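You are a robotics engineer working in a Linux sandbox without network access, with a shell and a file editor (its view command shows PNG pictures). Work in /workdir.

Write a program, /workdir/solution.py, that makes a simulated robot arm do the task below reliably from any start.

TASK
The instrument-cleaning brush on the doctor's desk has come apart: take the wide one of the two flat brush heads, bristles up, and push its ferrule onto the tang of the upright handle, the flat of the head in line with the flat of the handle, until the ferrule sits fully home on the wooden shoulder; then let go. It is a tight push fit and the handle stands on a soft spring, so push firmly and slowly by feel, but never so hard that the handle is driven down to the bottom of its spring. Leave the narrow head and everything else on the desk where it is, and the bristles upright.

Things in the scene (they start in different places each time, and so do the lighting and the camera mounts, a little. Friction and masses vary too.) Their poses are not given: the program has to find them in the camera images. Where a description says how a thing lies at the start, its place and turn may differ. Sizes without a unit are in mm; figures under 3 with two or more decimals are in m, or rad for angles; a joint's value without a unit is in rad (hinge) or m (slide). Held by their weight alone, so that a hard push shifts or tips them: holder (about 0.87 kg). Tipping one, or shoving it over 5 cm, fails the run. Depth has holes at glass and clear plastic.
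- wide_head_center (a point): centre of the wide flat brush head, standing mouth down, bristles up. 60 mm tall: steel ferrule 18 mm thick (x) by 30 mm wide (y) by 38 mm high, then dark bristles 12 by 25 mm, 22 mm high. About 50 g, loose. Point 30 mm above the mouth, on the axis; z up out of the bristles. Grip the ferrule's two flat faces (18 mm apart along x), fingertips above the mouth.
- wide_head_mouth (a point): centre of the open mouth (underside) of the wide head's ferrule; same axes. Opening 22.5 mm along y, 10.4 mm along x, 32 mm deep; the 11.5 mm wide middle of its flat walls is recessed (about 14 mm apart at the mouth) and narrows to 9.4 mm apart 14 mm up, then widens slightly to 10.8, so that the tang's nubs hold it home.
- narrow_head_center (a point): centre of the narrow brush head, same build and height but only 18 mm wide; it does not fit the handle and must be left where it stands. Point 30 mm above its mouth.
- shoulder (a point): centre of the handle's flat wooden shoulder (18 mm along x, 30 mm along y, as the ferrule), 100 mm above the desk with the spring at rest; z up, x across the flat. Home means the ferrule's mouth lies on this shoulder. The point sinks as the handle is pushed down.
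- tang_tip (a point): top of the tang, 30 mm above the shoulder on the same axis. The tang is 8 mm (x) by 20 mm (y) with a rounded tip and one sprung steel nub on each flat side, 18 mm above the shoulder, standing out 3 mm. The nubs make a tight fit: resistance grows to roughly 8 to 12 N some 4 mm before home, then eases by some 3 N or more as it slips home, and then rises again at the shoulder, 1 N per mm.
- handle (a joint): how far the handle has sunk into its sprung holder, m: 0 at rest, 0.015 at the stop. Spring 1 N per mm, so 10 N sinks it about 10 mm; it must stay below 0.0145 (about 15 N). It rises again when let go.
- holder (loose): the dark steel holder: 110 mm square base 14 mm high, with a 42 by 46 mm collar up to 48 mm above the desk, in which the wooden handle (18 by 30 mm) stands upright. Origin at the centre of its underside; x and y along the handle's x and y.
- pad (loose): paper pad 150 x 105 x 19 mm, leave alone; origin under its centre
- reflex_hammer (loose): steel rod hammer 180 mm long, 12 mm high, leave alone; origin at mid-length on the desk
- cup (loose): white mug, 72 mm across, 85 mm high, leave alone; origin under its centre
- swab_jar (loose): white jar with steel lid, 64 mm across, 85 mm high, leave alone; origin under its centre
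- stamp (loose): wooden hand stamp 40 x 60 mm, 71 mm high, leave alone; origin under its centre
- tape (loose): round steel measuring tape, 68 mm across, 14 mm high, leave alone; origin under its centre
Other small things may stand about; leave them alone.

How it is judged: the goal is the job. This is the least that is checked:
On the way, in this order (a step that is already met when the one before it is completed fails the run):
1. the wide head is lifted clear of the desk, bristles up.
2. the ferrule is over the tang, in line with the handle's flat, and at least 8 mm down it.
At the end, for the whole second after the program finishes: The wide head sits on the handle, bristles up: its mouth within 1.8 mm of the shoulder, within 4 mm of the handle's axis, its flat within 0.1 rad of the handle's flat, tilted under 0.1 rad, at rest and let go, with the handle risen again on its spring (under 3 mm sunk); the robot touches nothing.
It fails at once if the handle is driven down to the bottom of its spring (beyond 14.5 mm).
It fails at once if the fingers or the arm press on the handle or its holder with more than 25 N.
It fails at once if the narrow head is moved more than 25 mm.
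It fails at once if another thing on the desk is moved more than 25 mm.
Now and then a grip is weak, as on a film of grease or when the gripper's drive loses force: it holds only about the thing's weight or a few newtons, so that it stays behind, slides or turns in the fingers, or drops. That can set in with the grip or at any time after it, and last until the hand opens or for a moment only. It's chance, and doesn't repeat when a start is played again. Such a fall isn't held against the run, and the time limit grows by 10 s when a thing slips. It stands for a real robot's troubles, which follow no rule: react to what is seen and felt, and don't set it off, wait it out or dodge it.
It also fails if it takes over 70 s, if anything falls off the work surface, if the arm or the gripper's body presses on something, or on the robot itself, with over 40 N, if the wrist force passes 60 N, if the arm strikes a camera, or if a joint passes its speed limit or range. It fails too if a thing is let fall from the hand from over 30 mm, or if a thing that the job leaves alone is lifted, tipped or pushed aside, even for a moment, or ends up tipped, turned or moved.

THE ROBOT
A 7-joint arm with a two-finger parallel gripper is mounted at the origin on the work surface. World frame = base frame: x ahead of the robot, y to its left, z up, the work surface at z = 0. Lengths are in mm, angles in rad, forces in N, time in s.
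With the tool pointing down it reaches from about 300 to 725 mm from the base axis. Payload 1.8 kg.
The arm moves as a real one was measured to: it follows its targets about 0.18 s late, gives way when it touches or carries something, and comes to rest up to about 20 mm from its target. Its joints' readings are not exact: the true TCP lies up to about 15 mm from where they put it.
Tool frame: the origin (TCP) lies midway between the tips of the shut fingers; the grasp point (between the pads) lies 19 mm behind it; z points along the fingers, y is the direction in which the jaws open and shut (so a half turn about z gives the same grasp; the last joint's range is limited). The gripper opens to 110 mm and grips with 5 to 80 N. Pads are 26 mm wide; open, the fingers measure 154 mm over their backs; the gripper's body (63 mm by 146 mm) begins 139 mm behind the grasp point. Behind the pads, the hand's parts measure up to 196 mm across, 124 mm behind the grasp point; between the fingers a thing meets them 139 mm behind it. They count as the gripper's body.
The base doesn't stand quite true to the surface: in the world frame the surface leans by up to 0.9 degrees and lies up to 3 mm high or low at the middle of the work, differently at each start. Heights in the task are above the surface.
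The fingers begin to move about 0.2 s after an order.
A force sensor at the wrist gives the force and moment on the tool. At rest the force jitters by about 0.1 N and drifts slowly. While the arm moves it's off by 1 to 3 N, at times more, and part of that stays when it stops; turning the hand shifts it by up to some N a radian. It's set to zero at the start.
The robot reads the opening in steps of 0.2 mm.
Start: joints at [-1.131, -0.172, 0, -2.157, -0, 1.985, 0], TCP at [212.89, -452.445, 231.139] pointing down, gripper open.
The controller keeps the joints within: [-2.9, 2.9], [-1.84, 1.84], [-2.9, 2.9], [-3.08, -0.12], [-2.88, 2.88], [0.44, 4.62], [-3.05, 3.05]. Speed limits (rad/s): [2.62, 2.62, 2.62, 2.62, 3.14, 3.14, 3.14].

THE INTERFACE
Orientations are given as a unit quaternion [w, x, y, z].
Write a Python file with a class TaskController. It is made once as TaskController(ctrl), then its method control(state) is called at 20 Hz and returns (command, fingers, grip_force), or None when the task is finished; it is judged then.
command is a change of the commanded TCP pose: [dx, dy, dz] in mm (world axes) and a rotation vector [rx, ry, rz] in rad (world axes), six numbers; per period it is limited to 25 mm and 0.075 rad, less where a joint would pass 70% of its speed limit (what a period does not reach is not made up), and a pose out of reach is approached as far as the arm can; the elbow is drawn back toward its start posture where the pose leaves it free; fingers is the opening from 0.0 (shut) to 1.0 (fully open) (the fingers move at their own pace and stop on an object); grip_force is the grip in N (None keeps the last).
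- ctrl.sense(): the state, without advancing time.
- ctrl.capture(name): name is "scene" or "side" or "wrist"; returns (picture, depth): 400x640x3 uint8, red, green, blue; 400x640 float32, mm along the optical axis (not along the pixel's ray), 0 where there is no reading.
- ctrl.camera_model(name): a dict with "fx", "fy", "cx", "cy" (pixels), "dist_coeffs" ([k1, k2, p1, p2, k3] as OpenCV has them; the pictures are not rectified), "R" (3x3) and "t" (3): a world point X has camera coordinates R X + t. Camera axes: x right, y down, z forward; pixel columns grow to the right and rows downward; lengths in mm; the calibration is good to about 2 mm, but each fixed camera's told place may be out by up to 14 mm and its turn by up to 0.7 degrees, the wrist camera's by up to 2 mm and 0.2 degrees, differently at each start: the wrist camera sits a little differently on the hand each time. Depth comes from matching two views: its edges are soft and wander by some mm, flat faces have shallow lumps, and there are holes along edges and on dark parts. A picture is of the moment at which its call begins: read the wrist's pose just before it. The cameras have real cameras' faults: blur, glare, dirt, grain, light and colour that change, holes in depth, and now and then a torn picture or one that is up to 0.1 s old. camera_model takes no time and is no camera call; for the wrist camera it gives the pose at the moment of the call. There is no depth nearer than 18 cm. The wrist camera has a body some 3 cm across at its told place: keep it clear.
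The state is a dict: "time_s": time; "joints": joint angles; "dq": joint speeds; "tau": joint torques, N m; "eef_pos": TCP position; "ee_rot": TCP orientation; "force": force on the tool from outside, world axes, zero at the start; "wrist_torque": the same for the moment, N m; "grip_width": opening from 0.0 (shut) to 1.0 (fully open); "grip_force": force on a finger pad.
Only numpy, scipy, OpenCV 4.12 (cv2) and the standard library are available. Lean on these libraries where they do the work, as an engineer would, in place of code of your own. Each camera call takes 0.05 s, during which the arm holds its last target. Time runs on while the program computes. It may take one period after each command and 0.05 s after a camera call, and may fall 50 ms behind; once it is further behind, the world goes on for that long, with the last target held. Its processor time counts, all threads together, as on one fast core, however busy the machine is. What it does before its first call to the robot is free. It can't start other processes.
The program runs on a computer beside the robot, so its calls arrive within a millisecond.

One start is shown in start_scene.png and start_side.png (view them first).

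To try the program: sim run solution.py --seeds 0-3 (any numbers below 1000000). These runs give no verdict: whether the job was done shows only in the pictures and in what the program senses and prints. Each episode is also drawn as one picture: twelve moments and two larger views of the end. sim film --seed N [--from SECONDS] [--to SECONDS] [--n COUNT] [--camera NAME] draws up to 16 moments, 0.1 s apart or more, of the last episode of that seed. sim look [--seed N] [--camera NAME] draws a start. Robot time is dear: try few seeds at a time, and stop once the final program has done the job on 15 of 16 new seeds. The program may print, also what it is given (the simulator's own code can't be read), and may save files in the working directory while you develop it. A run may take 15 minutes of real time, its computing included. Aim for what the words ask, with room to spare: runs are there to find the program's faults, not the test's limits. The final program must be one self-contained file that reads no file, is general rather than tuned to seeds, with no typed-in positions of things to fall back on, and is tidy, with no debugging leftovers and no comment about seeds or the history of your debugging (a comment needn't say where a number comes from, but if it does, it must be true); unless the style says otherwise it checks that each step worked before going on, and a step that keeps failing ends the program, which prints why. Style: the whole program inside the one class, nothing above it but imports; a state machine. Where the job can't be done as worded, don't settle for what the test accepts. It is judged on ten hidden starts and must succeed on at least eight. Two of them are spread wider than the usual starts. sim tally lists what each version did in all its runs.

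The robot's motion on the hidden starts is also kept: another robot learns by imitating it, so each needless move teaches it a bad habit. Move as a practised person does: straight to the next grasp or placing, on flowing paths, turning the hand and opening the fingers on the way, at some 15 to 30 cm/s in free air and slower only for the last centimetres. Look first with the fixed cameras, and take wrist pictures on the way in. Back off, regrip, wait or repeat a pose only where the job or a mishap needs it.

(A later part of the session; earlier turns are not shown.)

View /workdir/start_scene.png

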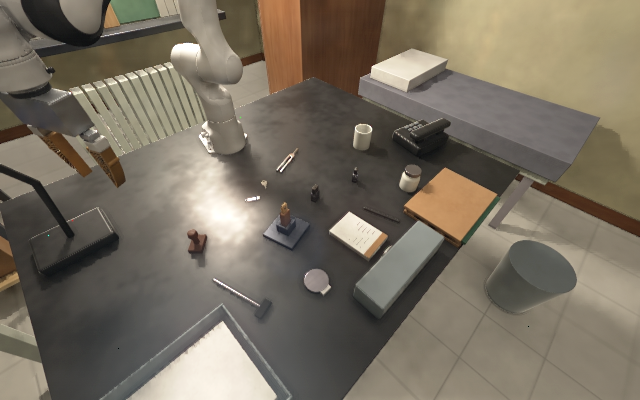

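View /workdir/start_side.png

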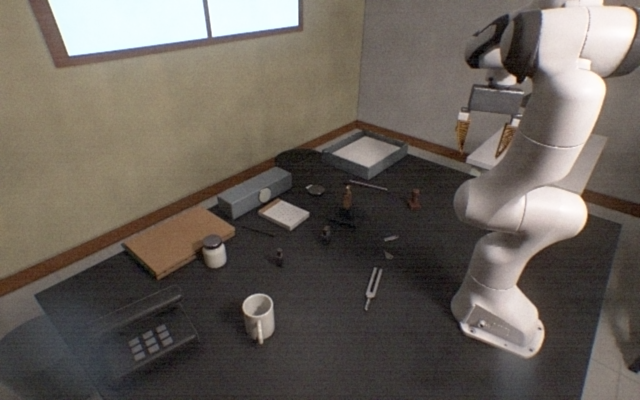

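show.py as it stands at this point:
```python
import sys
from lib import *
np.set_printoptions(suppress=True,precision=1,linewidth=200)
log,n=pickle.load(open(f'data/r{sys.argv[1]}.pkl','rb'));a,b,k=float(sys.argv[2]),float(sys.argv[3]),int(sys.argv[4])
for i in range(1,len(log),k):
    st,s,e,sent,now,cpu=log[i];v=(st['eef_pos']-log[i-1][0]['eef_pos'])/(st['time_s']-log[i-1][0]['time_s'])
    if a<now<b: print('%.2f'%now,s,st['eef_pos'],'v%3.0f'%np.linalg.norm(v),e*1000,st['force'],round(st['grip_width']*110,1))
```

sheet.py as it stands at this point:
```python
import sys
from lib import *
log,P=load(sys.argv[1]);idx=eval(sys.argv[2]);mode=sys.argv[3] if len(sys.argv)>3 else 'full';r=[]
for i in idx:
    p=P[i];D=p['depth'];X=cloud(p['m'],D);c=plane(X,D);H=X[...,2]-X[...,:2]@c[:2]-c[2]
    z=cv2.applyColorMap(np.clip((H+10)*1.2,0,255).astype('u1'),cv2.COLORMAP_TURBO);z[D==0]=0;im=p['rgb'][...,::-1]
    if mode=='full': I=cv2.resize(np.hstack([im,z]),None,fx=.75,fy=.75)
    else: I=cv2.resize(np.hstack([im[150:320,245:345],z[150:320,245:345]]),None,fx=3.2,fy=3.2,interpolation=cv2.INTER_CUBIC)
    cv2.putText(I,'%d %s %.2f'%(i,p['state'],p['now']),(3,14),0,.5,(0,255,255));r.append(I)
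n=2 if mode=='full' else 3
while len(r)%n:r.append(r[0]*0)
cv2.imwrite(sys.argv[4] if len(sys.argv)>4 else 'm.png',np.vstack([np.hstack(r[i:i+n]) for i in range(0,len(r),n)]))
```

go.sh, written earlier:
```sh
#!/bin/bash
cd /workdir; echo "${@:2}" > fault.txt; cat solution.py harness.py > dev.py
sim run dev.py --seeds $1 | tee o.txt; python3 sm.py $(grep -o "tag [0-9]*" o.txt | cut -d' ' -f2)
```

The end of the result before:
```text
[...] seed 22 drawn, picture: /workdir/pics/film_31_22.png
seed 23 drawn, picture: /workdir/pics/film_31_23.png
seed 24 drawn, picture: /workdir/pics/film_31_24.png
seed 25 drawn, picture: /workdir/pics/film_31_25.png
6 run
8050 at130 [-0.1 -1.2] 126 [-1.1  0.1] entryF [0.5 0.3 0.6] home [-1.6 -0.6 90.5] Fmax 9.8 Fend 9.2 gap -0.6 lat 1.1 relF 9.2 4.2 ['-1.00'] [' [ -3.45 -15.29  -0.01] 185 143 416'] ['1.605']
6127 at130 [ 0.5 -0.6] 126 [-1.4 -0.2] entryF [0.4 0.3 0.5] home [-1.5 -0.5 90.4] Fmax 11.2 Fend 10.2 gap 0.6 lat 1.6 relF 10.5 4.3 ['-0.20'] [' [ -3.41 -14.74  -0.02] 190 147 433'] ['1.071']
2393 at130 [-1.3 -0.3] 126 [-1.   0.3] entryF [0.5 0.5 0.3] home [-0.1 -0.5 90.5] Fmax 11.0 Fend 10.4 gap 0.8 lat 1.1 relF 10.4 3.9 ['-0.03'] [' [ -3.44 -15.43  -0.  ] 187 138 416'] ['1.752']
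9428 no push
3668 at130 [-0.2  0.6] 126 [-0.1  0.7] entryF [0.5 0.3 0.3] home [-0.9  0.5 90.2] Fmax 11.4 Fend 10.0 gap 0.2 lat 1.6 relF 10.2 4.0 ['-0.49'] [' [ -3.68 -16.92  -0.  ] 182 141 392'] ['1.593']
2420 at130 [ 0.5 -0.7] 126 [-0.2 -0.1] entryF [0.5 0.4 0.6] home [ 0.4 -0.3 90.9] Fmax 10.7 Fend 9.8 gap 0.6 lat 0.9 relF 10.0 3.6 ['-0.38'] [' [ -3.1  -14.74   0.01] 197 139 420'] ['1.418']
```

```bash
cd /workdir; python3 show.py 9428 2.2 7.4 2; awk '$1<7.3' data/r9428.txt | grep -v "holder"; python3 sheet.py 9428 'range(11,19)'; python3 show.py 2420 2 9 4
```

View /workdir/pics/film_31_23.png

View /workdir/m.png

```text
2.25 reach [470.1 -24.6 229.4] v462 [ 8.4 15.3 -6.6  3.3  8.   6.7] [1.7 2.6 0.8] 110.0
2.40 reach [489.    9.3 224.2] v345 [ 21.5  33.9 -17.1  25.9  -3.4  -0.9] [-0.7  0.7  1.4] 110.0
2.50 reach [518.7  54.4 208. ] v396 [ 29.4  48.4 -25.2  29.9  -2.2  -4.2] [0.4 2.6 0.2] 110.0
2.65 reach [546.9  94.1 186.4] v341 [ 42.6  75.1 -38.1  12.3  -0.6  -7.8] [ 0.4  0.7 -0.3] 110.0
2.80 reach [564.1 118.2 171.3] v331 [ 48.5  89.1 -44.8  10.1  -2.3 -11.3] [ 0.5 -0.9  0.9] 110.0
2.90 reach [591.3 163.  148.8] v387 [ 44.6  80.  -42.3   3.6   2.5 -15. ] [ 0.6  0.3 -0.9] 84.1
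3.00 reach [607.6 192.3 134.3] v372 [ 36.7  62.3 -34.3   1.2   5.  -13.9] [-1.2 -1.2 -0.4] 51.3
3.15 reach [636.8 243.1 112. ] v429 [ 12.7  14.9 -13.5   6.8   7.4  -2.9] [-0.9  1.2  0.2] 44.3
3.25 descend [650.8 273.5  94.6] v338 [  0.8 -16.8   4.2  -2.8   0.9  22.8] [0.5 5.  0.1] 44.0
3.35 search [656.6 274.3  87.6] v107 [ -1.4   5.1   2.6  -1.6  -5.5 -38.5] [-1.3  3.3  0.5] 44.0
3.45 search [663.5 260.2  94.6] v164 [ -8.4  19.1  -4.3   1.9   1.8 -89.1] [ 0.2 -2.4  0.6] 44.0
3.55 search [665.3 261.7  95.5] v 74 [-10.1  17.7  -5.2   0.9   3.7 -50. ] [ 1.3 -4.1  1.3] 44.0
3.65 search [659.1 282.9  88.6] v263 [-3.9 -3.5  1.7  1.5  1.  14.7] [ -3.8 -12.6  30.4] 44.0
3.75 search [660.8 290.8  96.6] v125 [ -5.7 -11.4  -6.3  13.6  17.1  13.6] [-1.2  2.6  3.3] 44.0
3.85 search [656.8 295.3  93.7] v 72 [ -1.6 -16.   -3.4  -9.3  -1.1  18.4] [-0.7  1.9  2.1] 44.0
3.95 search [656.6 291.5  88.8] v 10 [ -1.4 -12.2   1.5 -17.9 -13.5  24.1] [-6.5  0.7 12.5] 44.0
4.05 search [659.  291.2  90.9] v 33 [ -3.8 -11.8  -0.7 -13.9  -4.5  19.8] [-0.2  0.2  2.5] 44.0
4.25 reach [660.  291.4  89.8] v 11 [ -4.6 -11.8   0.6  -5.2   1.2  17.4] [-2.3  0.2  5.2] 44.0
4.35 reach [659.8 290.8  89.4] v  5 [ -4.6 -11.7   0.9 -11.2  -2.3  19.8] [-2.2  1.4  6.6] 44.0
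4.45 reach [660.9 289.2  89.6] v 24 [ -5.2 -11.2   0.7 -12.2  -2.3  14.2] [-2.7  1.5  6.7] 44.0
4.60 reach [662.4 285.6  90.2] v 27 [ -4.9 -11.7   0.1  -7.3  -0.4   7.2] [-2.3  2.5  7.1] 44.0
4.70 reach [664.  282.4  90.7] v 41 [ -4.7 -12.6  -0.4  -6.5   1.5  10.9] [-2.   2.4  6.9] 44.0
4.85 reach [665.9 277.4  91. ] v 57 [ -4.5 -12.6  -0.9  -4.4   3.3  -4. ] [-2.   2.3  7.5] 44.0
4.95 reach [668.2 268.2  91.2] v 63 [ -4.2 -11.4  -1.   -3.1   2.5   3.7] [-2.1  0.8  8.1] 44.0
5.05 descend [670.2 262.1  91.1] v 64 [-4.8 -9.1 -0.9 -0.1  3.8 12.4] [-1.2  1.   8. ] 44.0
5.20 descend [672.6 253.3  90.2] v 62 [-5.8 -3.6 -0.4  3.1  2.1 11.7] [-0.7  0.2  6.4] 44.0
5.35 descend [674.5 248.7  89.2] v 44 [-8.1  0.9 -3.2  5.2  5.6 11.9] [-1.  -2.2  9.7] 44.0
5.45 search [676.1 247.6  88.5] v  6 [-0.3  0.1  3.1  5.5  9.8  9.3] [-1.4 -2.9 14.9] 44.0
5.55 search [677.3 246.   89.2] v 33 [-1.4  1.6  2.5  7.7 10.4  7.3] [-1.3 -1.3  6.4] 44.0
5.65 search [676.5 246.2  90.3] v 14 [-0.6  1.5  1.4  4.1 -6.6  5.6] [-0.7  0.4  0.5] 44.0
5.75 search [678.2 248.2  88.2] v 38 [-2.4 -0.5  3.5 -0.1 -6.8  2.4] [-0.5  0.6  0.3] 44.0
5.85 search [678.2 249.5  85.1] v 32 [-2.3 -1.8  6.5  1.1 -3.6  1.1] [-0.4  0.6 -0.4] 44.0
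5.95 search [676.9 250.8  84.3] v 16 [-1.  -3.2  7.4 -0.6 -6.5  0.5] [-1.4  0.8  0.1] 44.0
6.05 search [677.  250.2  84.5] v 15 [-1.2 -2.6  7.1 -0.9 -7.  -0.5] [-0.9  0.4  0.2] 44.0
6.15 search [677.9 248.7  85.1] v 16 [-2.  -1.1  6.5  0.4 -5.4  0.7] [-0.4 -0.   0.3] 44.0
6.35 descend [678.2 250.1  86.4] v 11 [-2.3 -2.4  5.3 -1.2 -3.3  0.2] [-0.2  0.3 -0.2] 44.0
6.50 descend [677.5 250.5  87.4] v 17 [-4.7 -2.3  8.4 -1.7 -1.9 -1.5] [-0.4  1.  -0.3] 44.0
6.60 descend [672.3 250.9  96.1] v 91 [-4.6 -2.3  6.2 -4.6 -1.  -5.7] [-0.8 -0.5 -0.1] 44.0
6.75 descend [668.7 251.  101.4] v 25 [-1.5 -2.5 -4.9  0.9  4.4 -0.5] [-0.6  0.5  2. ] 44.0
6.90 descend [666.9 251.1  91.3] v127 [ 0.9 -2.6 -0.3  1.   0.  -4.7] [-0.9  1.4  1.3] 44.0
7.00 descend [668.  248.1  65.5] v177 [-0.1 -0.2  6.   0.6 -2.8 -1. ] [-0.6  0.1 -0.3] 44.0
7.15 search [669.4 247.1  47.3] v107 [ 0.   0.   3.   1.3 -3.4  1.1] [-1.7 -5.3  9. ] 44.0
7.25 search [670.4 245.3  44.2] v 31 [-1.   1.8  6.1  4.2 -1.1 -0.4] [-0.8 -2.3  2.9] 44.0
7.35 search [670.4 244.6  46. ] v 30 [-1.   2.5  5.8  3.1 -1.6  2.9] [-0.7 -1.  -1. ] 44.0
1.10 reach flat 2 456
1.70 reach top [15.7 11.4] 59.868507
1.70 reach head 269 [543.7  75.   -0.7] [-0.0045  0.0328  0.9995] 1.332
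1.90 reach top [13.3  9.9] 59.812523
1.90 reach head 274 [545.7  73.8   1. ] [-0.0073  0.0327  0.9994] 1.319
2.20 reach top [14.3  9.5] 59.752724
2.20 reach head 474 [548.8  73.5   3.5] [-0.0121  0.0322  0.9994] 1.52
2.60 reach top [24.5 13.6] 59.929413
2.60 reach head 333 [666.2 240.9   3.9] [-0.0208  0.0293  0.9994] -2.787
2.80 reach top [24.2 13.8] 60.100117
2.80 reach head 381 [667.2 242.1   4.9] [-0.0238  0.0276  0.9993] -2.724
3.10 reach top [23.5 12.6] 60.426132
3.10 reach head 435 [669.1 245.    6.2] [-0.0279  0.0247  0.9993] -2.755
4.15 search top [23.9 11.6] 60.403526
4.15 search head 17 [670.  246.4   7.4] [-0.0302  0.025   0.9992] -2.823
4.25 reach top [24.4 11.4] 60.40616
4.25 reach head 12 [670.3 246.8   7.4] [-0.0303  0.0243  0.9992] -2.891
4.55 reach top [24.4 12.1] 60.433346
4.55 reach head 27 [670.  246.3   7.4] [-0.03    0.025   0.9992] -2.838
5.15 descend top [24.5 12.1] 60.57941
5.15 descend head 63 [669.7 246.6   7. ] [-0.0295  0.0263  0.9992] -2.839
5.35 descend top [25.1 11.4] 60.54885
5.35 descend head 16 [669.6 246.6   6.7] [-0.0283  0.0263  0.9993] -2.821
6.25 search top [25.  11.9] 60.50785
6.25 search head 12 [669.8 246.1   7.1] [-0.0292  0.027   0.9992] -2.792
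6.30 descend top [25.  11.7] 60.466507
6.30 descend head 12 [669.8 246.1   7.2] [-0.0289  0.0269  0.9992] -2.736
6.50 descend top [25.5 11.7] 60.555878
6.50 descend head 55 [669.8 246.3   7.3] [-0.0291  0.0268  0.9992] -2.779
6.70 descend top [24.  11.6] 60.560173
6.70 descend head 30 [669.4 245.8   7.1] [-0.0287  0.0269  0.9992] -2.787
6.90 descend top [24.3 11.4] 60.546295
6.90 descend head 177 [669.8 246.2   7.3] [-0.0285  0.0267  0.9992] -2.812
7.10 descend top [25.4 11.5] 60.616306
7.10 descend head 109 [669.3 247.4   7.6] [-0.0284  0.0259  0.9993] -2.806
2.10 reach [388.6 -60.4 234.3] v276 [ 1.   3.  -4.2  9.8  6.6 -0.4] [ 1.1 -0.1  0.4] 110.0
2.35 reach [416.3  -0.1 230.7] v284 [ 1.1  4.3 -0.6 11.4  3.6 -1.5] [1.  0.3 0.7] 110.0
2.60 reach [443.4  62.9 232.1] v263 [ 1.7  2.5 -2.   4.8  1.2  0.1] [-0.   0.7  0.5] 84.1
2.85 reach [473.6 122.6 231.4] v294 [ 0.7  3.1 -3.  14.2  4.4 -0.8] [ 0.7 -0.8  0.7] 44.3
3.10 reach [497.9 164.4 217.2] v267 [-0.   9.2 -8.6 22.8 10.6 -0.3] [-0.6 -0.4  1.1] 44.0
3.30 reach [521.5 217.9 168.6] v275 [  4.1   9.3 -11.9   4.4  -1.9 -31.1] [-0.8 -0.8  0.4] 44.0
3.55 descend [543.4 258.4 107.7] v298 [ -1.3  -3.9   5.7  -4.6  -4.  -11.2] [ 0.9  1.1 -2.3] 44.0
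3.80 descend [546.7 256.3  95.6] v 94 [-2.7  1.   2.4 -3.4 -4.7  1.3] [ 0.5  0.1 -0.5] 44.0
4.10 descend [545.1 259.6  82.1] v145 [ 1.8 -1.  -1.   4.4  1.2  2.8] [-0.   0.8  0.4] 44.0
4.35 descend [548.  263.6  43.2] v110 [-0.2  0.2  1.5  1.5 -2.5 -0.8] [-0.2 -0.3  0.3] 44.0
4.60 descend [547.  264.1  22.8] v 62 [ 1.  -0.3  2.  -1.6 -4.4  5.8] [-0.4  0.1 -0.3] 44.0
4.85 grip [549.5 262.3  19. ] v  9 [-2.2  2.3  0.9 -1.3 -0.5  5.6] [ 0.3 -0.4  0.1] 44.0
5.05 grip [547.4 266.5  19.7] v 17 [-0.7 -1.5  0.1 -1.1 -0.7  1.8] [-0.2  0.6 -0.3] 15.7
5.25 carry [547.5 264.5  19.5] v 16 [-0.8  0.6  0.6  0.3 -1.9  1.9] [-0.3  0.2  0. ] 15.7
5.50 carry [547.5 265.2  29.7] v 88 [-0.9 -0.3  6.8 -1.8 -1.2  1.8] [-0.2 -0.5 -3. ] 15.7
5.75 carry [545.8 261.5  85.3] v286 [-1.3  0.3  1.7 -0.5  1.3  1. ] [ 0.8 -0.3 -0.7] 15.7
6.00 carry [542.2 247.9 152.8] v266 [-2.  -2.6 -3.8 -4.   2.3  1.5] [0.1 0.9 0.5] 15.7
6.25 carry [533.8 212.3 184.7] v255 [-2.1 -4.1 -5.9 -2.7  4.9 -0.9] [-0.4  2.6  0.5] 15.7
6.45 carry [515.9 141.3 190. ] v283 [ 0.2  1.8 -3.2 -0.8  1.4  0.7] [ 0.1 -0.3 -0.1] 15.7
6.70 carry [500.   78.3 187.2] v253 [ 0.6 -0.9 -0.3 -1.5 -1.5 -0.7] [-0.  -0.7 -0.3] 15.7
6.95 carry [484.4  12.  188.2] v280 [ 0.8 -0.2 -1.4  0.7  2.1 -1.1] [-0.4 -1.3  0.2] 15.7
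7.20 carry [469.1 -53.2 187.8] v285 [ 0.6 -0.8 -0.9  0.5  1.1  0.1] [ 1.2 -0.8 -0.6] 15.7
7.45 carry [ 456.7 -104.6  187.7] v260 [ 0.9 -1.9 -0.9 -1.2  0.4 -0.4] [-1.  -0.  -1.3] 15.7
7.65 carry [ 440.  -168.4  187.7] v244 [ 2.1 -3.8 -1.1 -4.2  2.8 -1.5] [ 0.4  0.3 -1.9] 15.7
7.90 align [ 427.2 -234.4  186.2] v261 [ 0.3 -2.7 -3.  -2.1  4.8 -1.3] [-0.  -0.7  0.5] 15.7
8.15 align [ 413.5 -285.2  175.9] v165 [ 2.9  3.4 -0.9  1.2  0.6  3.9] [ 0.1 -1.6 -0.5] 15.7
8.45 align [ 412.2 -293.5  166.8] v 26 [ 0.7  0.2 -0.4 -0.8 -1.   0.4] [-0.   0.  -0.5] 15.7
8.70 align [ 409.5 -291.9  158.5] v 30 [ 1.7 -1.6  0.4 -1.8 -0.9  0.5] [-0.2 -0.  -0.3] 15.7
8.95 align [ 409.5 -294.4  156.3] v  7 [ 1.2  1.  -0.4  1.5 -0.4 -0.2] [ 0.2 -0.1 -0. ] 15.7
```

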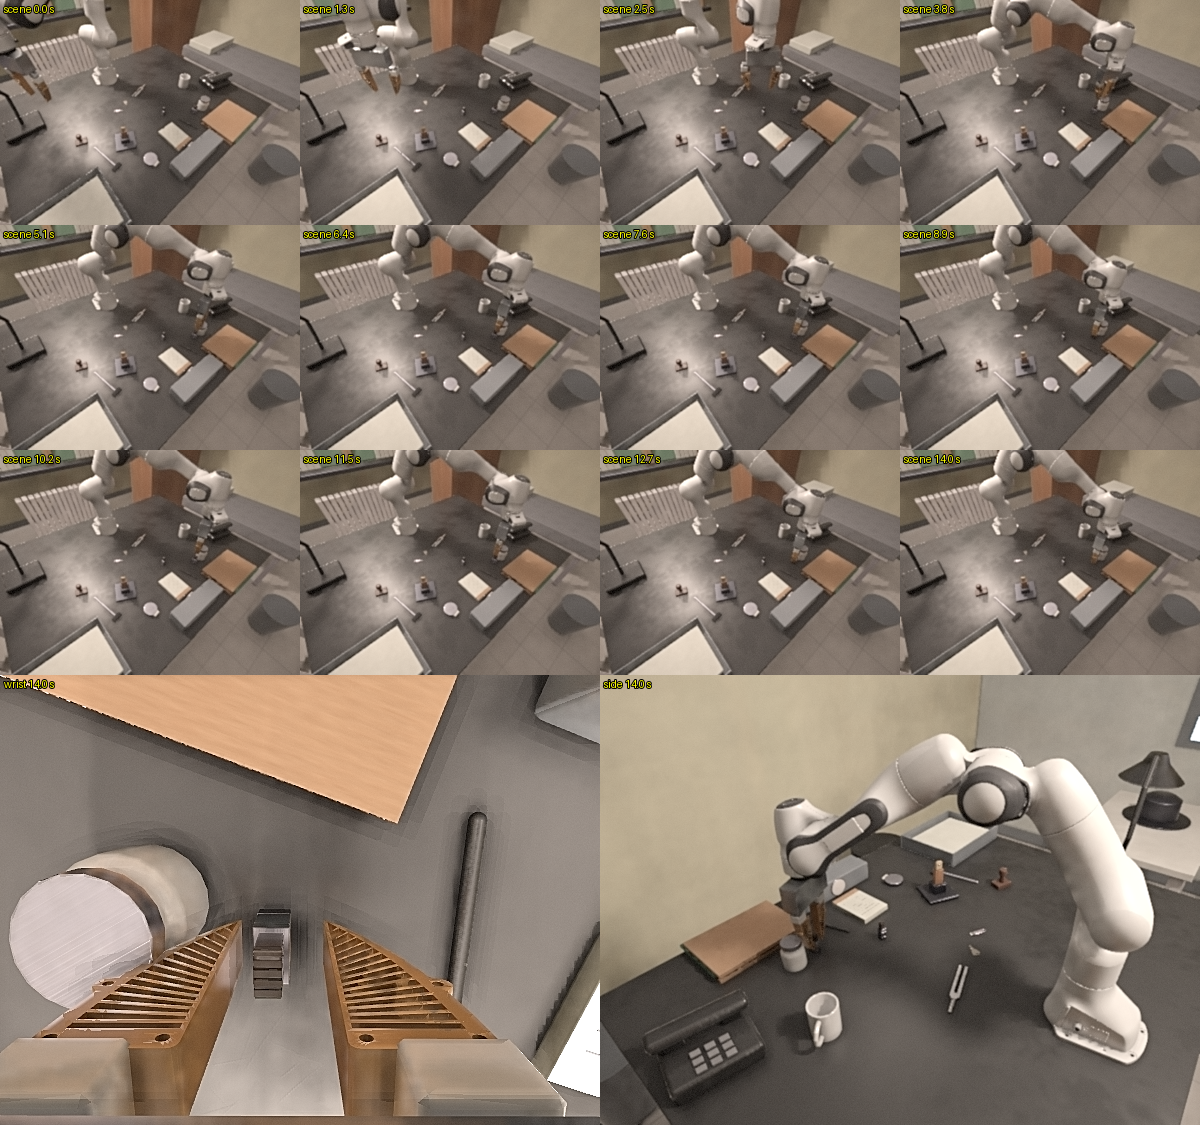

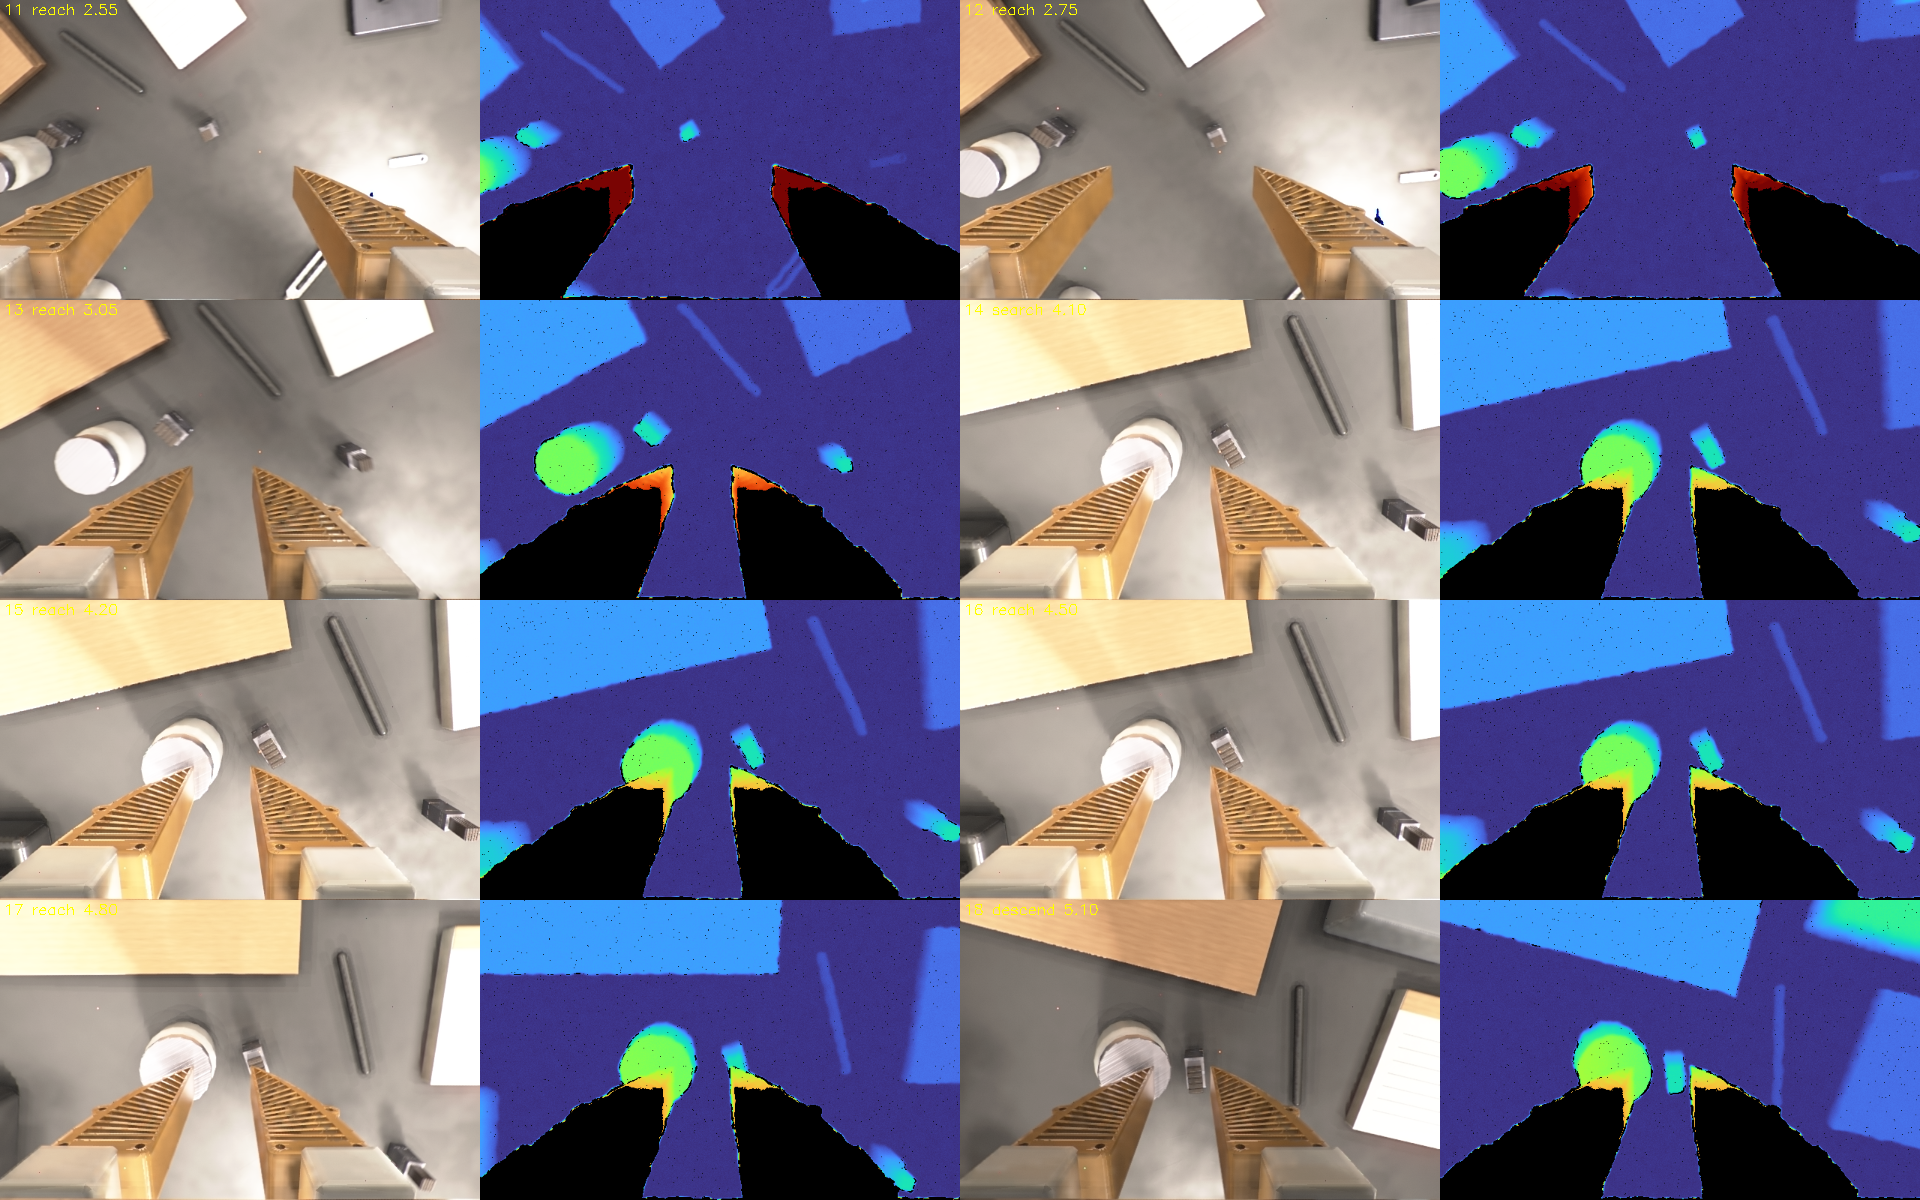

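```bash
cd /workdir && cat -n solution.py | sed -n 1,560p
```

```bash
cd /workdir && cat -n solution.py | sed -n '560,$p' | head -c 29000; 
```

```bash
cd /workdir && cat go.sh harness.py ed.py sm.py off.py show.py; wc solution.py
```

```text
     1	from types import SimpleNamespace
     2	
     3	import cv2
     4	import numpy as np
     5	from scipy.optimize import least_squares
     6	from scipy.spatial.transform import Rotation
     7	
     8	
     9	class TaskController:
    10	    """Pushes the wide brush head onto the tang of the sprung handle.
    11	
    12	    A state machine. Each state is a method that returns the next state's name, or None to stay:
    13	
    14	        survey -> reach -> descend -> grip -> carry -> align -> push -> release -> withdraw
    15	        after mishaps:  back_off (missed the tang),  search -> examine (head lost),
    16	                        approach -> lower -> pinch -> transfer -> set_down -> let_go (head fallen over)
    17	
    18	    Units are mm, rad, N and s. The frames of the hand, the head and the holder all have x along the
    19	    wide side, y across the flat and z up; the hand's is the tool frame turned over about x.
    20	    A planned pose is [x, y, z, lean of the desk's normal in x, in y, yaw, pitch].
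    21	    """
    22	
    23	    DT = 0.05
    24	    LEAD = 0.125                    # commands are sent this long before the arm is due there
    25	    STROKE = 110.0
    26	    OPENING = 44.0
    27	    GRIP = 50.0
    28	    GRASP_HEIGHT = 16.0             # fingertips above the mouth
    29	    HEAD_HEIGHT = 60.0
    30	    HEAD_WEIGHT = 0.5
    31	    SHOULDER, TIP = 100.0, 130.0    # above the desk, spring at rest
    32	    SPRING = 1.0                    # N per mm
    33	    MAX_PUSH = 13.3
    34	    MAX_TRIES = 5
    35	    TIME_LIMIT = 66.0
    36	
    37	    # The arm: links as (a, d, quarter turns of twist), and an approximate model of its soft drives in SI units.
    38	    LINKS = ((0, 333, 0), (0, 0, -1), (0, 316, 1), (82.5, 0, 1), (-82.5, 384, -1), (0, 0, 1), (88, 0, 1))
    39	    TOOL_LENGTH = 348.3
    40	    JOINT_RANGE = np.array([[-2.9, -1.84, -2.9, -3.08, -2.88, 0.44, -3.05], [2.9, 1.84, 2.9, -0.12, 2.88, 4.62, 3.05]])
    41	    JOINT_STIFFNESS = np.array([35, 38, 55, 23, 30, 36, 9.0])
    42	    JOINT_DAMPING = np.array([4.2, 5.8, 6.0, 5.0, 3.3, 3.2, 0.95])
    43	    JOINT_FRICTION = np.array([0.28, 0.67, 0.5, 0.77, 0.85, 0.8, 0.33])
    44	    JOINT_BIAS = np.array([0.25, 0.62, 0, -0.8, 0, 0.24, 0])
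    45	    TOOL_STIFFNESS = np.repeat([195.0, 13.0], 3)
    46	    TOOL_DAMPING = np.repeat([12.0, 1.6], 3)
    47	
    48	    def __init__(self, ctrl):
    49	        self.ctrl = ctrl
    50	        self.state, self.memo = "survey", None
    51	        self.tries = {}
    52	        self.opening = self.STROKE
    53	        self.holder = self.head = self.held = None
    54	        self.candidates = []
    55	        self.spot = None                # where the wide head stood at first
    56	        self.background, self.obstacles = {}, None
    57	        self.places, self.fallen, self.placing = [], None, None
    58	        self.on_tang = False
    59	        self.seated = False
    60	        self.aim_offset = np.zeros(3)
    61	        self.force_zero = np.zeros(3)
    62	        self.finger_middle = []
    63	        self.rays = {}
    64	        self.next_picture = 0.0
    65	        self.origin = None              # the plan is origin + overlapping moves + a steady creep
    66	        self.moves, self.arrival = [], 0.0
    67	        self.creep = np.zeros(7)
    68	        self.integral = np.zeros(6)
    69	        self.load = np.zeros(3)         # smoothed contact force while on the tang
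    70	        self.guided = False             # whether the tang, not the plan, sets the sideways position
    71	        self.now = 0.0
    72	
    73	    def control(self, state):
    74	        self.read(state)
    75	        if self.origin is None:
    76	            self.origin = np.r_[self.pos, 0, 0, self.azimuth(self.rot[:, 0]), 0]
    77	            self.sent = (self.pos, self.rot)
    78	        if self.now > self.TIME_LIMIT:
    79	            self.state = self.give_up("out of time in state " + self.state)
    80	        while self.state != "done":
    81	            fresh = self.memo is None
    82	            if fresh:
    83	                self.memo = SimpleNamespace(start=self.now)
    84	            following = getattr(self, self.state)(self.memo, fresh)
    85	            if following is None:
    86	                return self.servo(), self.opening / self.STROKE, self.GRIP
    87	            self.state, self.memo = following, None
    88	        return None
    89	
    90	    def read(self, state):
    91	        if self.origin is not None:
    92	            self.origin = self.origin + self.creep * (state["time_s"] - self.now)
    93	        self.now = state["time_s"]
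    94	        self.joints = np.array(state["joints"])
    95	        self.pos = np.array(state["eef_pos"])
    96	        self.rot = Rotation.from_quat(state["ee_rot"], scalar_first=True).as_matrix() * [1, -1, -1]
    97	        self.force = np.array(state["force"])
    98	        self.width = state["grip_width"] * self.STROKE
    99	        self.jacobian = self.kinematics(self.joints)[2]
   100	        self.velocity = self.jacobian @ state["dq"]
   101	        self.speed = 1000 * np.linalg.norm(self.velocity[:3])
   102	
   103	    @staticmethod
   104	    def give_up(why):
   105	        print("Giving up:", why)
   106	        return "done"
   107	
   108	    def retry(self, state, why):
   109	        """Goes to a recovery state, unless the same trouble keeps coming back."""
   110	        self.tries[why] = self.tries.get(why, 0) + 1
   111	        if self.tries[why] > self.MAX_TRIES:
   112	            return self.give_up(why + ", time after time")
   113	        print("%.1f s: %s" % (self.now, why))
   114	        return state
   115	
   116	    def note(self, *a):
   117	        pass
   118	
   119	    # ------------------------------------------------------------------ states of the job
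   120	
   121	    def survey(self, m, fresh):
   122	        """Finds the handle and whatever may be a brush head with the fixed cameras."""
   123	        self.background = {name: self.picture(name) for name in ("scene", "side")}
   124	        things = [thing for view in self.background.values() if view for thing in self.things(view)]
   125	        handles = [t for t in things if 95 < t.top < 142 and t.size < 90 and t.crown < 40]
   126	        heads = [t for t in things if 42 < t.top < 67 and t.size < 55]
   127	        if not handles or not heads:
   128	            return self.retry("survey", "the handle or the heads are not to be seen")
   129	        self.holder = self.landmark(max(handles, key=lambda t: t.top).foot)
   130	        groups = []
   131	        for thing in heads:
   132	            group = next((g for g in groups if np.linalg.norm(g[0].foot - thing.foot) < 40), None)
   133	            if group:
   134	                group.append(thing)
   135	            else:
   136	                groups.append([thing])
   137	        taller = [t.foot for t in things if t.top > 64]
   138	        groups.sort(key=lambda g: (any(np.linalg.norm(g[0].foot - foot) < 30 for foot in taller),
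   139	                                   -len(g), -np.mean([t.area for t in g])))
   140	        self.candidates = [self.landmark(np.mean([t.foot for t in g], axis=0)) for g in groups]
   141	        self.obstacles = np.vstack([t.cloud for t in things])
   142	        return "reach"
   143	
   144	    def reach(self, m, fresh):
   145	        """Flies to the likeliest head, while wrist pictures tell which one is wide and how it is turned."""
   146	        if fresh:
   147	            m.aim = None
   148	        elif view := self.glance(0.3 if m.aim[1] or np.linalg.norm(self.head.pos - self.pos) > 450 else 0.2):
   149	            self.see_holder(view)
   150	            for candidate in self.candidates:
   151	                self.see_head(view, candidate)
   152	        self.candidates = [c for c in self.candidates if len(c.lengths) < 3 or self.is_wide(c)]
   153	        if not self.candidates:
   154	            return self.retry("survey", "none of the heads is the wide one")
   155	        self.head = head = max(self.candidates, key=lambda c: (self.is_wide(c), not c.lengths))
   156	        wide = self.is_wide(head)
   157	        if m.aim != (id(head), wide):
   158	            m.aim = (id(head), wide)
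   159	            travel = head.pos - self.pos
   160	            if wide:
   161	                yaw = self.grasp_yaw(head)
   162	            elif np.linalg.norm(travel[:2]) > 150:      # sideways on, the fingers don't hide what lies ahead
   163	                yaw = self.nearest(self.azimuth(travel) - np.pi / 2, self.azimuth(head.pos) - 0.5)
   164	            else:
   165	                yaw = self.goal()[5]
   166	            self.route(self.above(head, 100, yaw), head.pos)
   167	        goal = self.above(head, 100, self.nearest(head.yaw, self.goal()[5]) if wide else self.goal()[5])
   168	        self.nudge(goal)
   169	        if wide:
   170	            self.opening = self.OPENING
   171	            if self.nearly_there(goal, 15, 0.25):
   172	                self.spot = head.pos.copy() if self.spot is None else self.spot
   173	                return "descend"
   174	        elif self.time_to_go() < -1.2:
   175	            self.candidates = [c for c in self.candidates if c is not head]
   176	
   177	    def descend(self, m, fresh):
   178	        """Lowers the open fingers around the ferrule."""
   179	        head = self.head
   180	        if not self.on_tang and (view := self.glance(0.2)):
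   181	            self.see_head(view, head)
   182	        goal = self.above(head, self.GRASP_HEIGHT, self.nearest(head.yaw, self.goal()[5]))
   183	        if fresh:
   184	            m.force, self.opening = self.force, self.OPENING
   185	            self.glide(goal, 0.14 * np.sqrt(np.linalg.norm((goal - self.goal())[:3]) + 10))
   186	        self.nudge(goal, 0.4)
   187	        if np.linalg.norm(self.force - m.force) > 7:
   188	            self.recoil()
   189	            return self.retry("withdraw" if self.on_tang else "search", "the fingers met something on the way down")
   190	        if np.linalg.norm(self.pos - goal[:3]) < (2 if self.on_tang else 4) and self.speed < 50:
   191	            return "grip"
   192	        if self.now - m.start > 5:
   193	            return self.give_up("the head is out of reach")
   194	
   195	    def grip(self, m, fresh):
   196	        """Shuts the fingers and checks that they have stopped on the ferrule's flats."""
   197	        if fresh:
   198	            self.opening = 0.0
   199	            m.width, m.forces = self.width, []
   200	        if self.width > 24 or fresh:
   201	            m.forces.append(self.force)
   202	        shut = abs(self.width - m.width) < 0.25 and self.now - m.start > (0.3 if self.width < 21 else 1.2)
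   203	        m.width = self.width
   204	        if not shut:
   205	            return None
   206	        if not 13 < self.width < 21:
   207	            return self.retry("release" if self.on_tang else "search", "the grip missed the flats")
   208	        pos = self.rot.T @ (self.head.pos - self.pos)
   209	        self.held = SimpleNamespace(pos=pos * [1, 0, 1], pitch=0.0, fixes=[], unseen=0)
   210	        if self.on_tang:
   211	            self.force_zero = np.median(m.forces, axis=0) - [0, 0, self.HEAD_WEIGHT]
   212	            self.see_held(self.picture("wrist"))
   213	            return "push"
   214	        return "carry"
   215	
   216	    def carry(self, m, fresh):
   217	        """Lifts the head and takes it over the tang, watching both on the way."""
   218	        if fresh:
   219	            self.next_picture = self.now + 0.2
   220	            self.route(self.over_handle(self.TIP + 28), self.head.pos, below=self.GRASP_HEIGHT, pause=0.5)
   221	        if view := self.glance(0.3):
   222	            self.see_held(view)
   223	            self.see_holder(view)
   224	            mouth = view.hand[0] + view.hand[1] @ self.held.pos
   225	            if mouth[2] < self.head.pos[2] + 4 and self.held.pos[2] < -self.GRASP_HEIGHT - 7:
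   226	                return self.retry("search", "the head stayed behind")
   227	        if trouble := self.grip_trouble():
   228	            return trouble
   229	        goal = self.over_handle(self.TIP + 28)
   230	        self.nudge(goal)
   231	        if self.holder.yaw is not None and self.nearly_there(goal, 15, 0.1):
   232	            return "align"
   233	        if self.time_to_go() < -2:
   234	            return self.give_up("the holder is not to be seen")
   235	
   236	    def align(self, m, fresh):
   237	        """Sinks toward the tang as fast as the mouth comes into line with it."""
   238	        if fresh:
   239	            m.forces, m.miss = [], 3.0
   240	        if view := self.glance(0.2):
   241	            self.see_held(view)
   242	            self.see_holder(view)
   243	        if trouble := self.grip_trouble():
   244	            return trouble
   245	        goal = self.over_handle(self.mouth()[2])
   246	        goal[2] = self.goal()[2]
   247	        self.nudge(goal, 0.45)
   248	        mouth = self.mouth() - self.aim_offset
   249	        gap = mouth[2] - self.TIP
   250	        seen = len(self.holder.fixes) >= 3 and self.holder.fixes[-2][0] > m.start
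   251	        m.miss += 0.4 * ((np.hypot(*mouth[:2]) + 10 * abs(self.rot[:, 0] @ self.holder_axes()[:, 1]) if seen else 3.0) - m.miss)
   252	        allowed = 1.1 + 0.3 * max(self.now - m.start - 2, 0)
   253	        floor = np.interp(m.miss - allowed, [0, 0.8], [-5, 3])
   254	        self.sink(np.clip(1.8 * (gap - floor), 0, 40))
   255	        m.forces.append(self.force)
   256	        if floor < 0 and gap < 2.5:
   257	            self.force_zero = np.median(m.forces[-8:], axis=0)
   258	            return "push"
   259	        if self.now - m.start > 8:
   260	            return self.give_up("the mouth does not come into line with the tang")
   261	
   262	    def push(self, m, fresh):
   263	        """Pushes by feel: past the nubs' peak, through the easing, until the shoulder bears."""
   264	        if fresh:
   265	            m.grasp = self.held.pos[2]
   266	            m.peak, m.trough, m.last, m.bearing = 0.0, None, 0.0, 0
   267	        if view := self.glance(0.35 if m.peak < 7 else 0.6):
   268	            self.see_held(view)
   269	            self.see_holder(view)
   270	        self.feel()
   271	        raw = (self.force - self.force_zero) @ self.holder.up
   272	        force, m.last = (raw + m.last) / 2, raw
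   273	        height = self.mouth()[2]
   274	        gap = height - self.SHOULDER + force / self.SPRING      # mouth above the sinking shoulder
   275	        self.note("push", self.mouth().round(1), (self.force - self.force_zero).round(1), round(gap, 1), self.width)
   276	        if gap < 23:
   277	            self.on_tang = self.guided = True
   278	        if not self.on_tang:
   279	            self.creep[:2] = 4 * (self.load[:2] - np.clip(self.load[:2], -0.8, 0.8))
   280	            if force > 4.5:
   281	                return self.retry("back_off", "the mouth caught on the tang's tip")
   282	            if self.width < 7:
   283	                return self.retry("search", "the head was dropped")
   284	        else:
   285	            self.creep[:2] = 0
   286	            slipped = self.held.unseen >= 2 or self.held.pos[2] > m.grasp + 3.5 or gap < -4 or self.width < 7
   287	            poor_hold = gap < 17 and (self.held.pos[2] < -27 or abs(self.held.pitch) > 0.15)
   288	            if slipped or poor_hold:
   289	                return self.retry("release", "the head slid in the fingers")
   290	        m.peak = max(m.peak, force)
   291	        if m.trough is not None or m.peak > 5.5 and force < m.peak - 1.3 and gap < 6:
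   292	            if m.trough is None or force < m.trough:
   293	                m.trough = force
   294	                self.origin[2] = min(self.origin[2], self.origin[2] + self.pos[2] - self.goal()[2])
   295	        past_nubs = gap < (3.0 if m.trough is not None else 1.2)
   296	        m.bearing = m.bearing + 1 if past_nubs and force > max(7.0, (m.trough or 9.0) + 1.0) else 0
   297	        if m.bearing >= 2:
   298	            self.seated = True
   299	            return "release"
   300	        if force > self.MAX_PUSH or height < self.SHOULDER - self.MAX_PUSH / self.SPRING:
   301	            self.seated = gap < 3.0
   302	            return "release"
   303	        if self.now - m.start > 12:
   304	            return self.retry("release", "the push makes no headway")
   305	        self.sink(5 if m.trough is not None else np.clip(2.6 * (self.MAX_PUSH + 0.5 - force), 3, 18 if self.on_tang else 14))
   306	
   307	    def release(self, m, fresh):
   308	        """Lets the spring up most of the way, then opens the fingers."""
   309	        self.feel()
   310	        if fresh:
   311	            self.creep[:] = 0
   312	            rise = np.clip(self.load[2] / self.SPRING - 1.5, 0, 12)
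   313	            goal = self.goal()
   314	            goal[2] = self.pos[2] + rise
   315	            self.glide(goal, 0.55)
   316	        self.note("rel", self.pos.round(1), (self.force - self.force_zero).round(1), self.width)
   317	        if self.force[2] - self.force_zero[2] < 7 or self.now - m.start > 0.6:
   318	            self.opening = self.OPENING
   319	        if self.width > 21 and self.opening:
   320	            self.held = None
   321	            self.guided = False
   322	            return "withdraw"
   323	        if self.now - m.start > 3:
   324	            return self.give_up("the fingers do not open")
   325	
   326	    def withdraw(self, m, fresh):
   327	        """Rises from the head and looks whether it sits home; if not, it is taken again where it is."""
   328	        self.load *= 0.3
   329	        holder = self.holder
   330	        if fresh:
   331	            m.tops, m.looks = [], 0
   332	            height = self.SHOULDER + self.HEAD_HEIGHT + 25 if self.seated else self.TIP + 8
   333	            self.glide(self.above(holder, height, self.nearest(holder.yaw, self.goal()[5])), 1.0 if self.seated else 0.7)
   334	        if self.time_to_go() < 0.2 and (view := self.glance(0.1)):
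   335	            m.looks += 1
   336	            self.see_holder(view)
   337	            m.tops += filter(None, [self.see_on_tang(view)])
   338	        if len(m.tops) < 2:
   339	            if m.looks > 5:
   340	                self.on_tang = self.seated = False
   341	                return self.retry("search", "the head is not on the handle")
   342	            return None
   343	        proud = np.mean([top.height for top in m.tops]) - self.HEAD_HEIGHT - self.SHOULDER
   344	        self.note("proud", proud)
   345	        if proud < 2.5:
   346	            if not self.seated:
   347	                self.seated = True
   348	                return "withdraw"
   349	            if self.time_to_go() < -0.1:
   350	                print("The wide head sits home on the handle.")
   351	                return "done"
   352	            return None
   353	        self.seated = False
   354	        middle = np.median(self.finger_middle or [0.0])
   355	        self.head.pos = holder.pos + self.holder_axes() @ [0, -middle, self.SHOULDER + proud]
   356	        self.head.up, self.head.yaw = holder.up, holder.yaw
   357	        return self.retry("descend", "the head is not home yet")
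   358	
   359	    # ------------------------------------------------------------------ states after mishaps
   360	
   361	    def grip_trouble(self):
   362	        """The recovery that a head carried through free air calls for, if any."""
   363	        if self.width < 7:
   364	            return self.retry("search", "the head was dropped")
   365	        if self.held.unseen >= 4 or abs(self.held.pitch) > 0.3:
   366	            self.placing = self.standing_pose(self.held.pos, self.held.pitch, self.joints, self.goal())
   367	            if self.placing is None:
   368	                return self.give_up("the head turned in the fingers, and there is no room to stand it up")
   369	            return self.retry("transfer", "the head turned in the fingers")
   370	        return None
   371	
   372	    def take_again(self, view, find):
   373	        """Starts over with a head that has been found standing."""
   374	        head = self.landmark(find.pos)
   375	        head.support = find.support
   376	        self.see_head(view, head)
   377	        self.candidates = [head]
   378	        return "reach"
   379	
   380	    def back_off(self, m, fresh):
   381	        """Lifts the mouth off the tang's tip and shifts the aim, the way the tip pushed if it did."""
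   382	        if fresh:
   383	            self.creep[:] = 0
   384	            side = (self.load @ self.holder_axes())[:2]
   385	            if np.linalg.norm(side) > 1.2:
   386	                self.aim_offset[:2] = self.mouth()[:2] + 1.5 * side / np.linalg.norm(side)
   387	            else:
   388	                around = ((2.5, 0), (-2.5, 0), (0, 2.5), (0, -2.5))
   389	                self.aim_offset[:2] = around[(max(self.tries.values()) - 1) % 4]
   390	            goal = self.goal()
   391	            goal[2] = self.over_handle(self.TIP + 7)[2]
   392	            self.glide(goal, 0.6)
   393	        self.feel()
   394	        if self.time_to_go() < 0:
   395	            self.load[:] = 0
   396	            return "align"
   397	
   398	    def search(self, m, fresh):
   399	        """Stops, opens the hand and finds with the fixed cameras where the head has got to."""
   400	        if fresh:
   401	            self.halt()
   402	            self.opening = self.OPENING if self.pos[2] < 90 else self.STROKE
   403	            self.held = None
   404	            self.load[:] = 0
   405	            m.rising = False
   406	        if not m.rising and self.width > 26:
   407	            m.rising = True
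   408	            goal = self.goal()
   409	            goal[2] = max(goal[2], self.spot[2] + 85)
   410	            self.glide(goal, 0.7)
   411	        if not m.rising or self.time_to_go() > 0 or self.now - m.start < 0.6:
   412	            return None
   413	        view = self.picture("wrist")
   414	        if view and self.holder.yaw is not None and self.see_on_tang(view):
   415	            self.on_tang = True
   416	            return "withdraw"
   417	        find = view and (self.see_fallen(view, self.head.pos) or self.see_fallen(view, self.pos, 250))
   418	        if find and find.standing:
   419	            return self.take_again(view, find)
   420	        self.places = [find.pos] if find and find.whole else self.changes() + [self.head.pos]
   421	        return "examine"
   422	
   423	    def examine(self, m, fresh):
   424	        """Looks down on the next likely place to learn how the head stands or lies there."""
   425	        if fresh:
   426	            if not self.places:
   427	                return self.retry("search", "the head is not to be found")
   428	            m.place, m.finds, m.looks = self.places.pop(0), 0, 0
   429	            self.opening = self.STROKE
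   430	            up, yaw = self.holder.up, self.goal()[5]
   431	            point = m.place + self.axes(up, yaw) @ [-25, 0, 165]
   432	            point[:2] *= min(1, 700 / np.hypot(*point[:2]))
   433	            self.route(self.pose(point, up, yaw), m.place)
   434	        if self.time_to_go() < 0.2 and (view := self.glance(0.15)):
   435	            m.looks += 1
   436	            self.see_holder(view)
   437	            if find := self.see_fallen(view, m.place):
   438	                m.finds += 1
   439	                if m.finds >= 2 and find.standing:
   440	                    return self.take_again(view, find)
   441	                if m.finds >= 2:
   442	                    self.fallen, find.around = find, self.surroundings(view, find)
   443	                    return "approach"
   444	        return "examine" if m.looks > 4 else None
   445	
   446	    def approach(self, m, fresh):
   447	        """Plans how to take the lying head and brings the hand over it."""
   448	        head = self.fallen
   449	        if fresh:
   450	            plan = self.plan_standing_up(head) if head.flat else None
   451	            plan = plan or self.plan_laying_clear(head)
   452	            if plan is None:
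   453	                return self.give_up("the fallen head lies where it cannot be picked up")
   454	            grasp, self.placing, self.opening = plan
   455	            head.offset = grasp[:3] - head.pos
   456	            self.route(grasp + [0, 0, 150, 0, 0, 0, 0], head.pos)
   457	        return "lower" if self.time_to_go() < 0.2 else None
   458	
   459	    def lower(self, m, fresh):
   460	        """Lowers the fingers beside the lying head, ready to stop at a touch."""
   461	        head = self.fallen
   462	        if fresh:
   463	            m.force = self.force
   464	            self.glide(np.r_[head.pos + head.offset, self.goal()[3:]], 1.9)
   465	        if self.time_to_go() > 0.3 and (view := self.glance(0.25)):
   466	            find = self.see_fallen(view, head.pos)
   467	            if find and not find.standing and find.whole and find.flat == head.flat:
   468	                head.pos = find.pos
   469	            head.pos[2] += view.level - head.pos @ view.up
   470	            self.nudge(np.r_[head.pos + head.offset, view.up[:2], self.goal()[5:]])
   471	        if np.linalg.norm(self.force - m.force) > 6:
   472	            self.recoil()
   473	            if self.pos[2] > head.pos[2] + head.offset[2] + 7:
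   474	                return self.retry("search", "the fingers met something on the way down")
   475	            return "pinch"
   476	        return "pinch" if self.time_to_go() < 0 else None
   477	
   478	    def pinch(self, m, fresh):
   479	        """Shuts the fingers on the lying head."""
   480	        self.opening = 0.0
   481	        if self.now - m.start < 0.7:
   482	            return None
   483	        return "transfer" if self.width > 9 else self.retry("search", "the grip missed the fallen head")
   484	
   485	    def transfer(self, m, fresh):
   486	        """Lifts the head and turns it on the way to the spot it first stood on."""
   487	        if fresh:
   488	            self.halt()
   489	            start = self.goal()
   490	            over = np.r_[self.placing[:2], max(start[2], self.spot[2] + 175), self.placing[3:]]
   491	            rising = self.duration(over[2] - start[2])
   492	            self.glide(np.r_[start[:2], over[2], start[3:]], rising)
   493	            change = over - self.goal()
   494	            self.glide(over, self.duration(np.linalg.norm(change[:3]), 1.4 * np.linalg.norm(change[5:])), rising - 0.4)
   495	        if self.width < 7:
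   496	            return self.retry("search", "the head was dropped")
   497	        return "set_down" if self.time_to_go() < 0.2 else None
   498	
   499	    def set_down(self, m, fresh):
   500	        """Lowers the head until the desk is felt."""
   501	        if fresh:
   502	            m.force = None
   503	            if view := self.picture("wrist"):       # the desk as the hand now sees it
   504	                self.placing[2] += view.level - self.spot @ view.up
   505	                self.placing[3:5] = view.up[:2]
   506	            self.glide(self.placing + [0, 0, 10, 0, 0, 0, 0], 0.3 + self.duration(self.goal()[2] - self.placing[2]))
   507	        if self.width < 7:
   508	            return self.retry("search", "the head was dropped")
   509	        if self.time_to_go() < -0.2:
   510	            m.force = self.force if m.force is None else m.force
   511	            self.sink(12)
   512	            if self.force[2] - m.force[2] > 2.0 or self.goal()[2] < self.placing[2] - 35:
   513	                self.creep[:] = 0
   514	                self.origin[2] += self.pos[2] - self.goal()[2]
   515	                return "let_go"
   516	        return None
   517	
   518	    def let_go(self, m, fresh):
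   519	        """Opens the fingers around the head and rises clear of it."""
   520	        if fresh:
   521	            self.opening = self.width + 26
   522	            self.held = None
   523	            m.rising = False
   524	        if not m.rising and self.now - m.start > 0.45:
   525	            m.rising = True
   526	            self.glide(self.goal() + [0, 0, 145, 0, 0, 0, 0], 1.2)
   527	        if m.rising and self.time_to_go() < 0.4:
   528	            self.places = [self.spot]
   529	            return "examine"
   530	
   531	    # ------------------------------------------------------------------ geometry
   532	
   533	    @staticmethod
   534	    def turn(vector):
   535	        return cv2.Rodrigues(np.array(vector, float))[0]
   536	
   537	    @staticmethod
   538	    def azimuth(vector):
   539	        return float(np.arctan2(vector[1], vector[0]))
   540	
   541	    @staticmethod
   542	    def nearest(angle, near, period=np.pi):
   543	        return near + (angle - near + period / 2) % period - period / 2
   544	
   545	    @staticmethod
   546	    def pose(point, up, yaw, pitch=0.0):
   547	        return np.r_[point, up[:2], yaw, pitch]
   548	
   549	    @staticmethod
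   550	    def landmark(pos):
   551	        return SimpleNamespace(pos=np.array(pos, float), up=np.array([0, 0, 1.0]), yaw=None, support=0.0, fixes=[], lengths=[])
   552	
   553	    @staticmethod
   554	    def is_wide(head):
   555	        """The wide head's bristles are 25 long, the narrow one's about 13."""
   556	        return bool(head.lengths) and 19.5 < np.median(head.lengths[-5:]) < 31
   557	
   558	    def axes(self, up, yaw, pitch=0.0):
   559	        return self.turn([-up[1], up[0], 0]) @ self.turn([0, 0, yaw]) @ self.turn([0, pitch, 0])
   560
```

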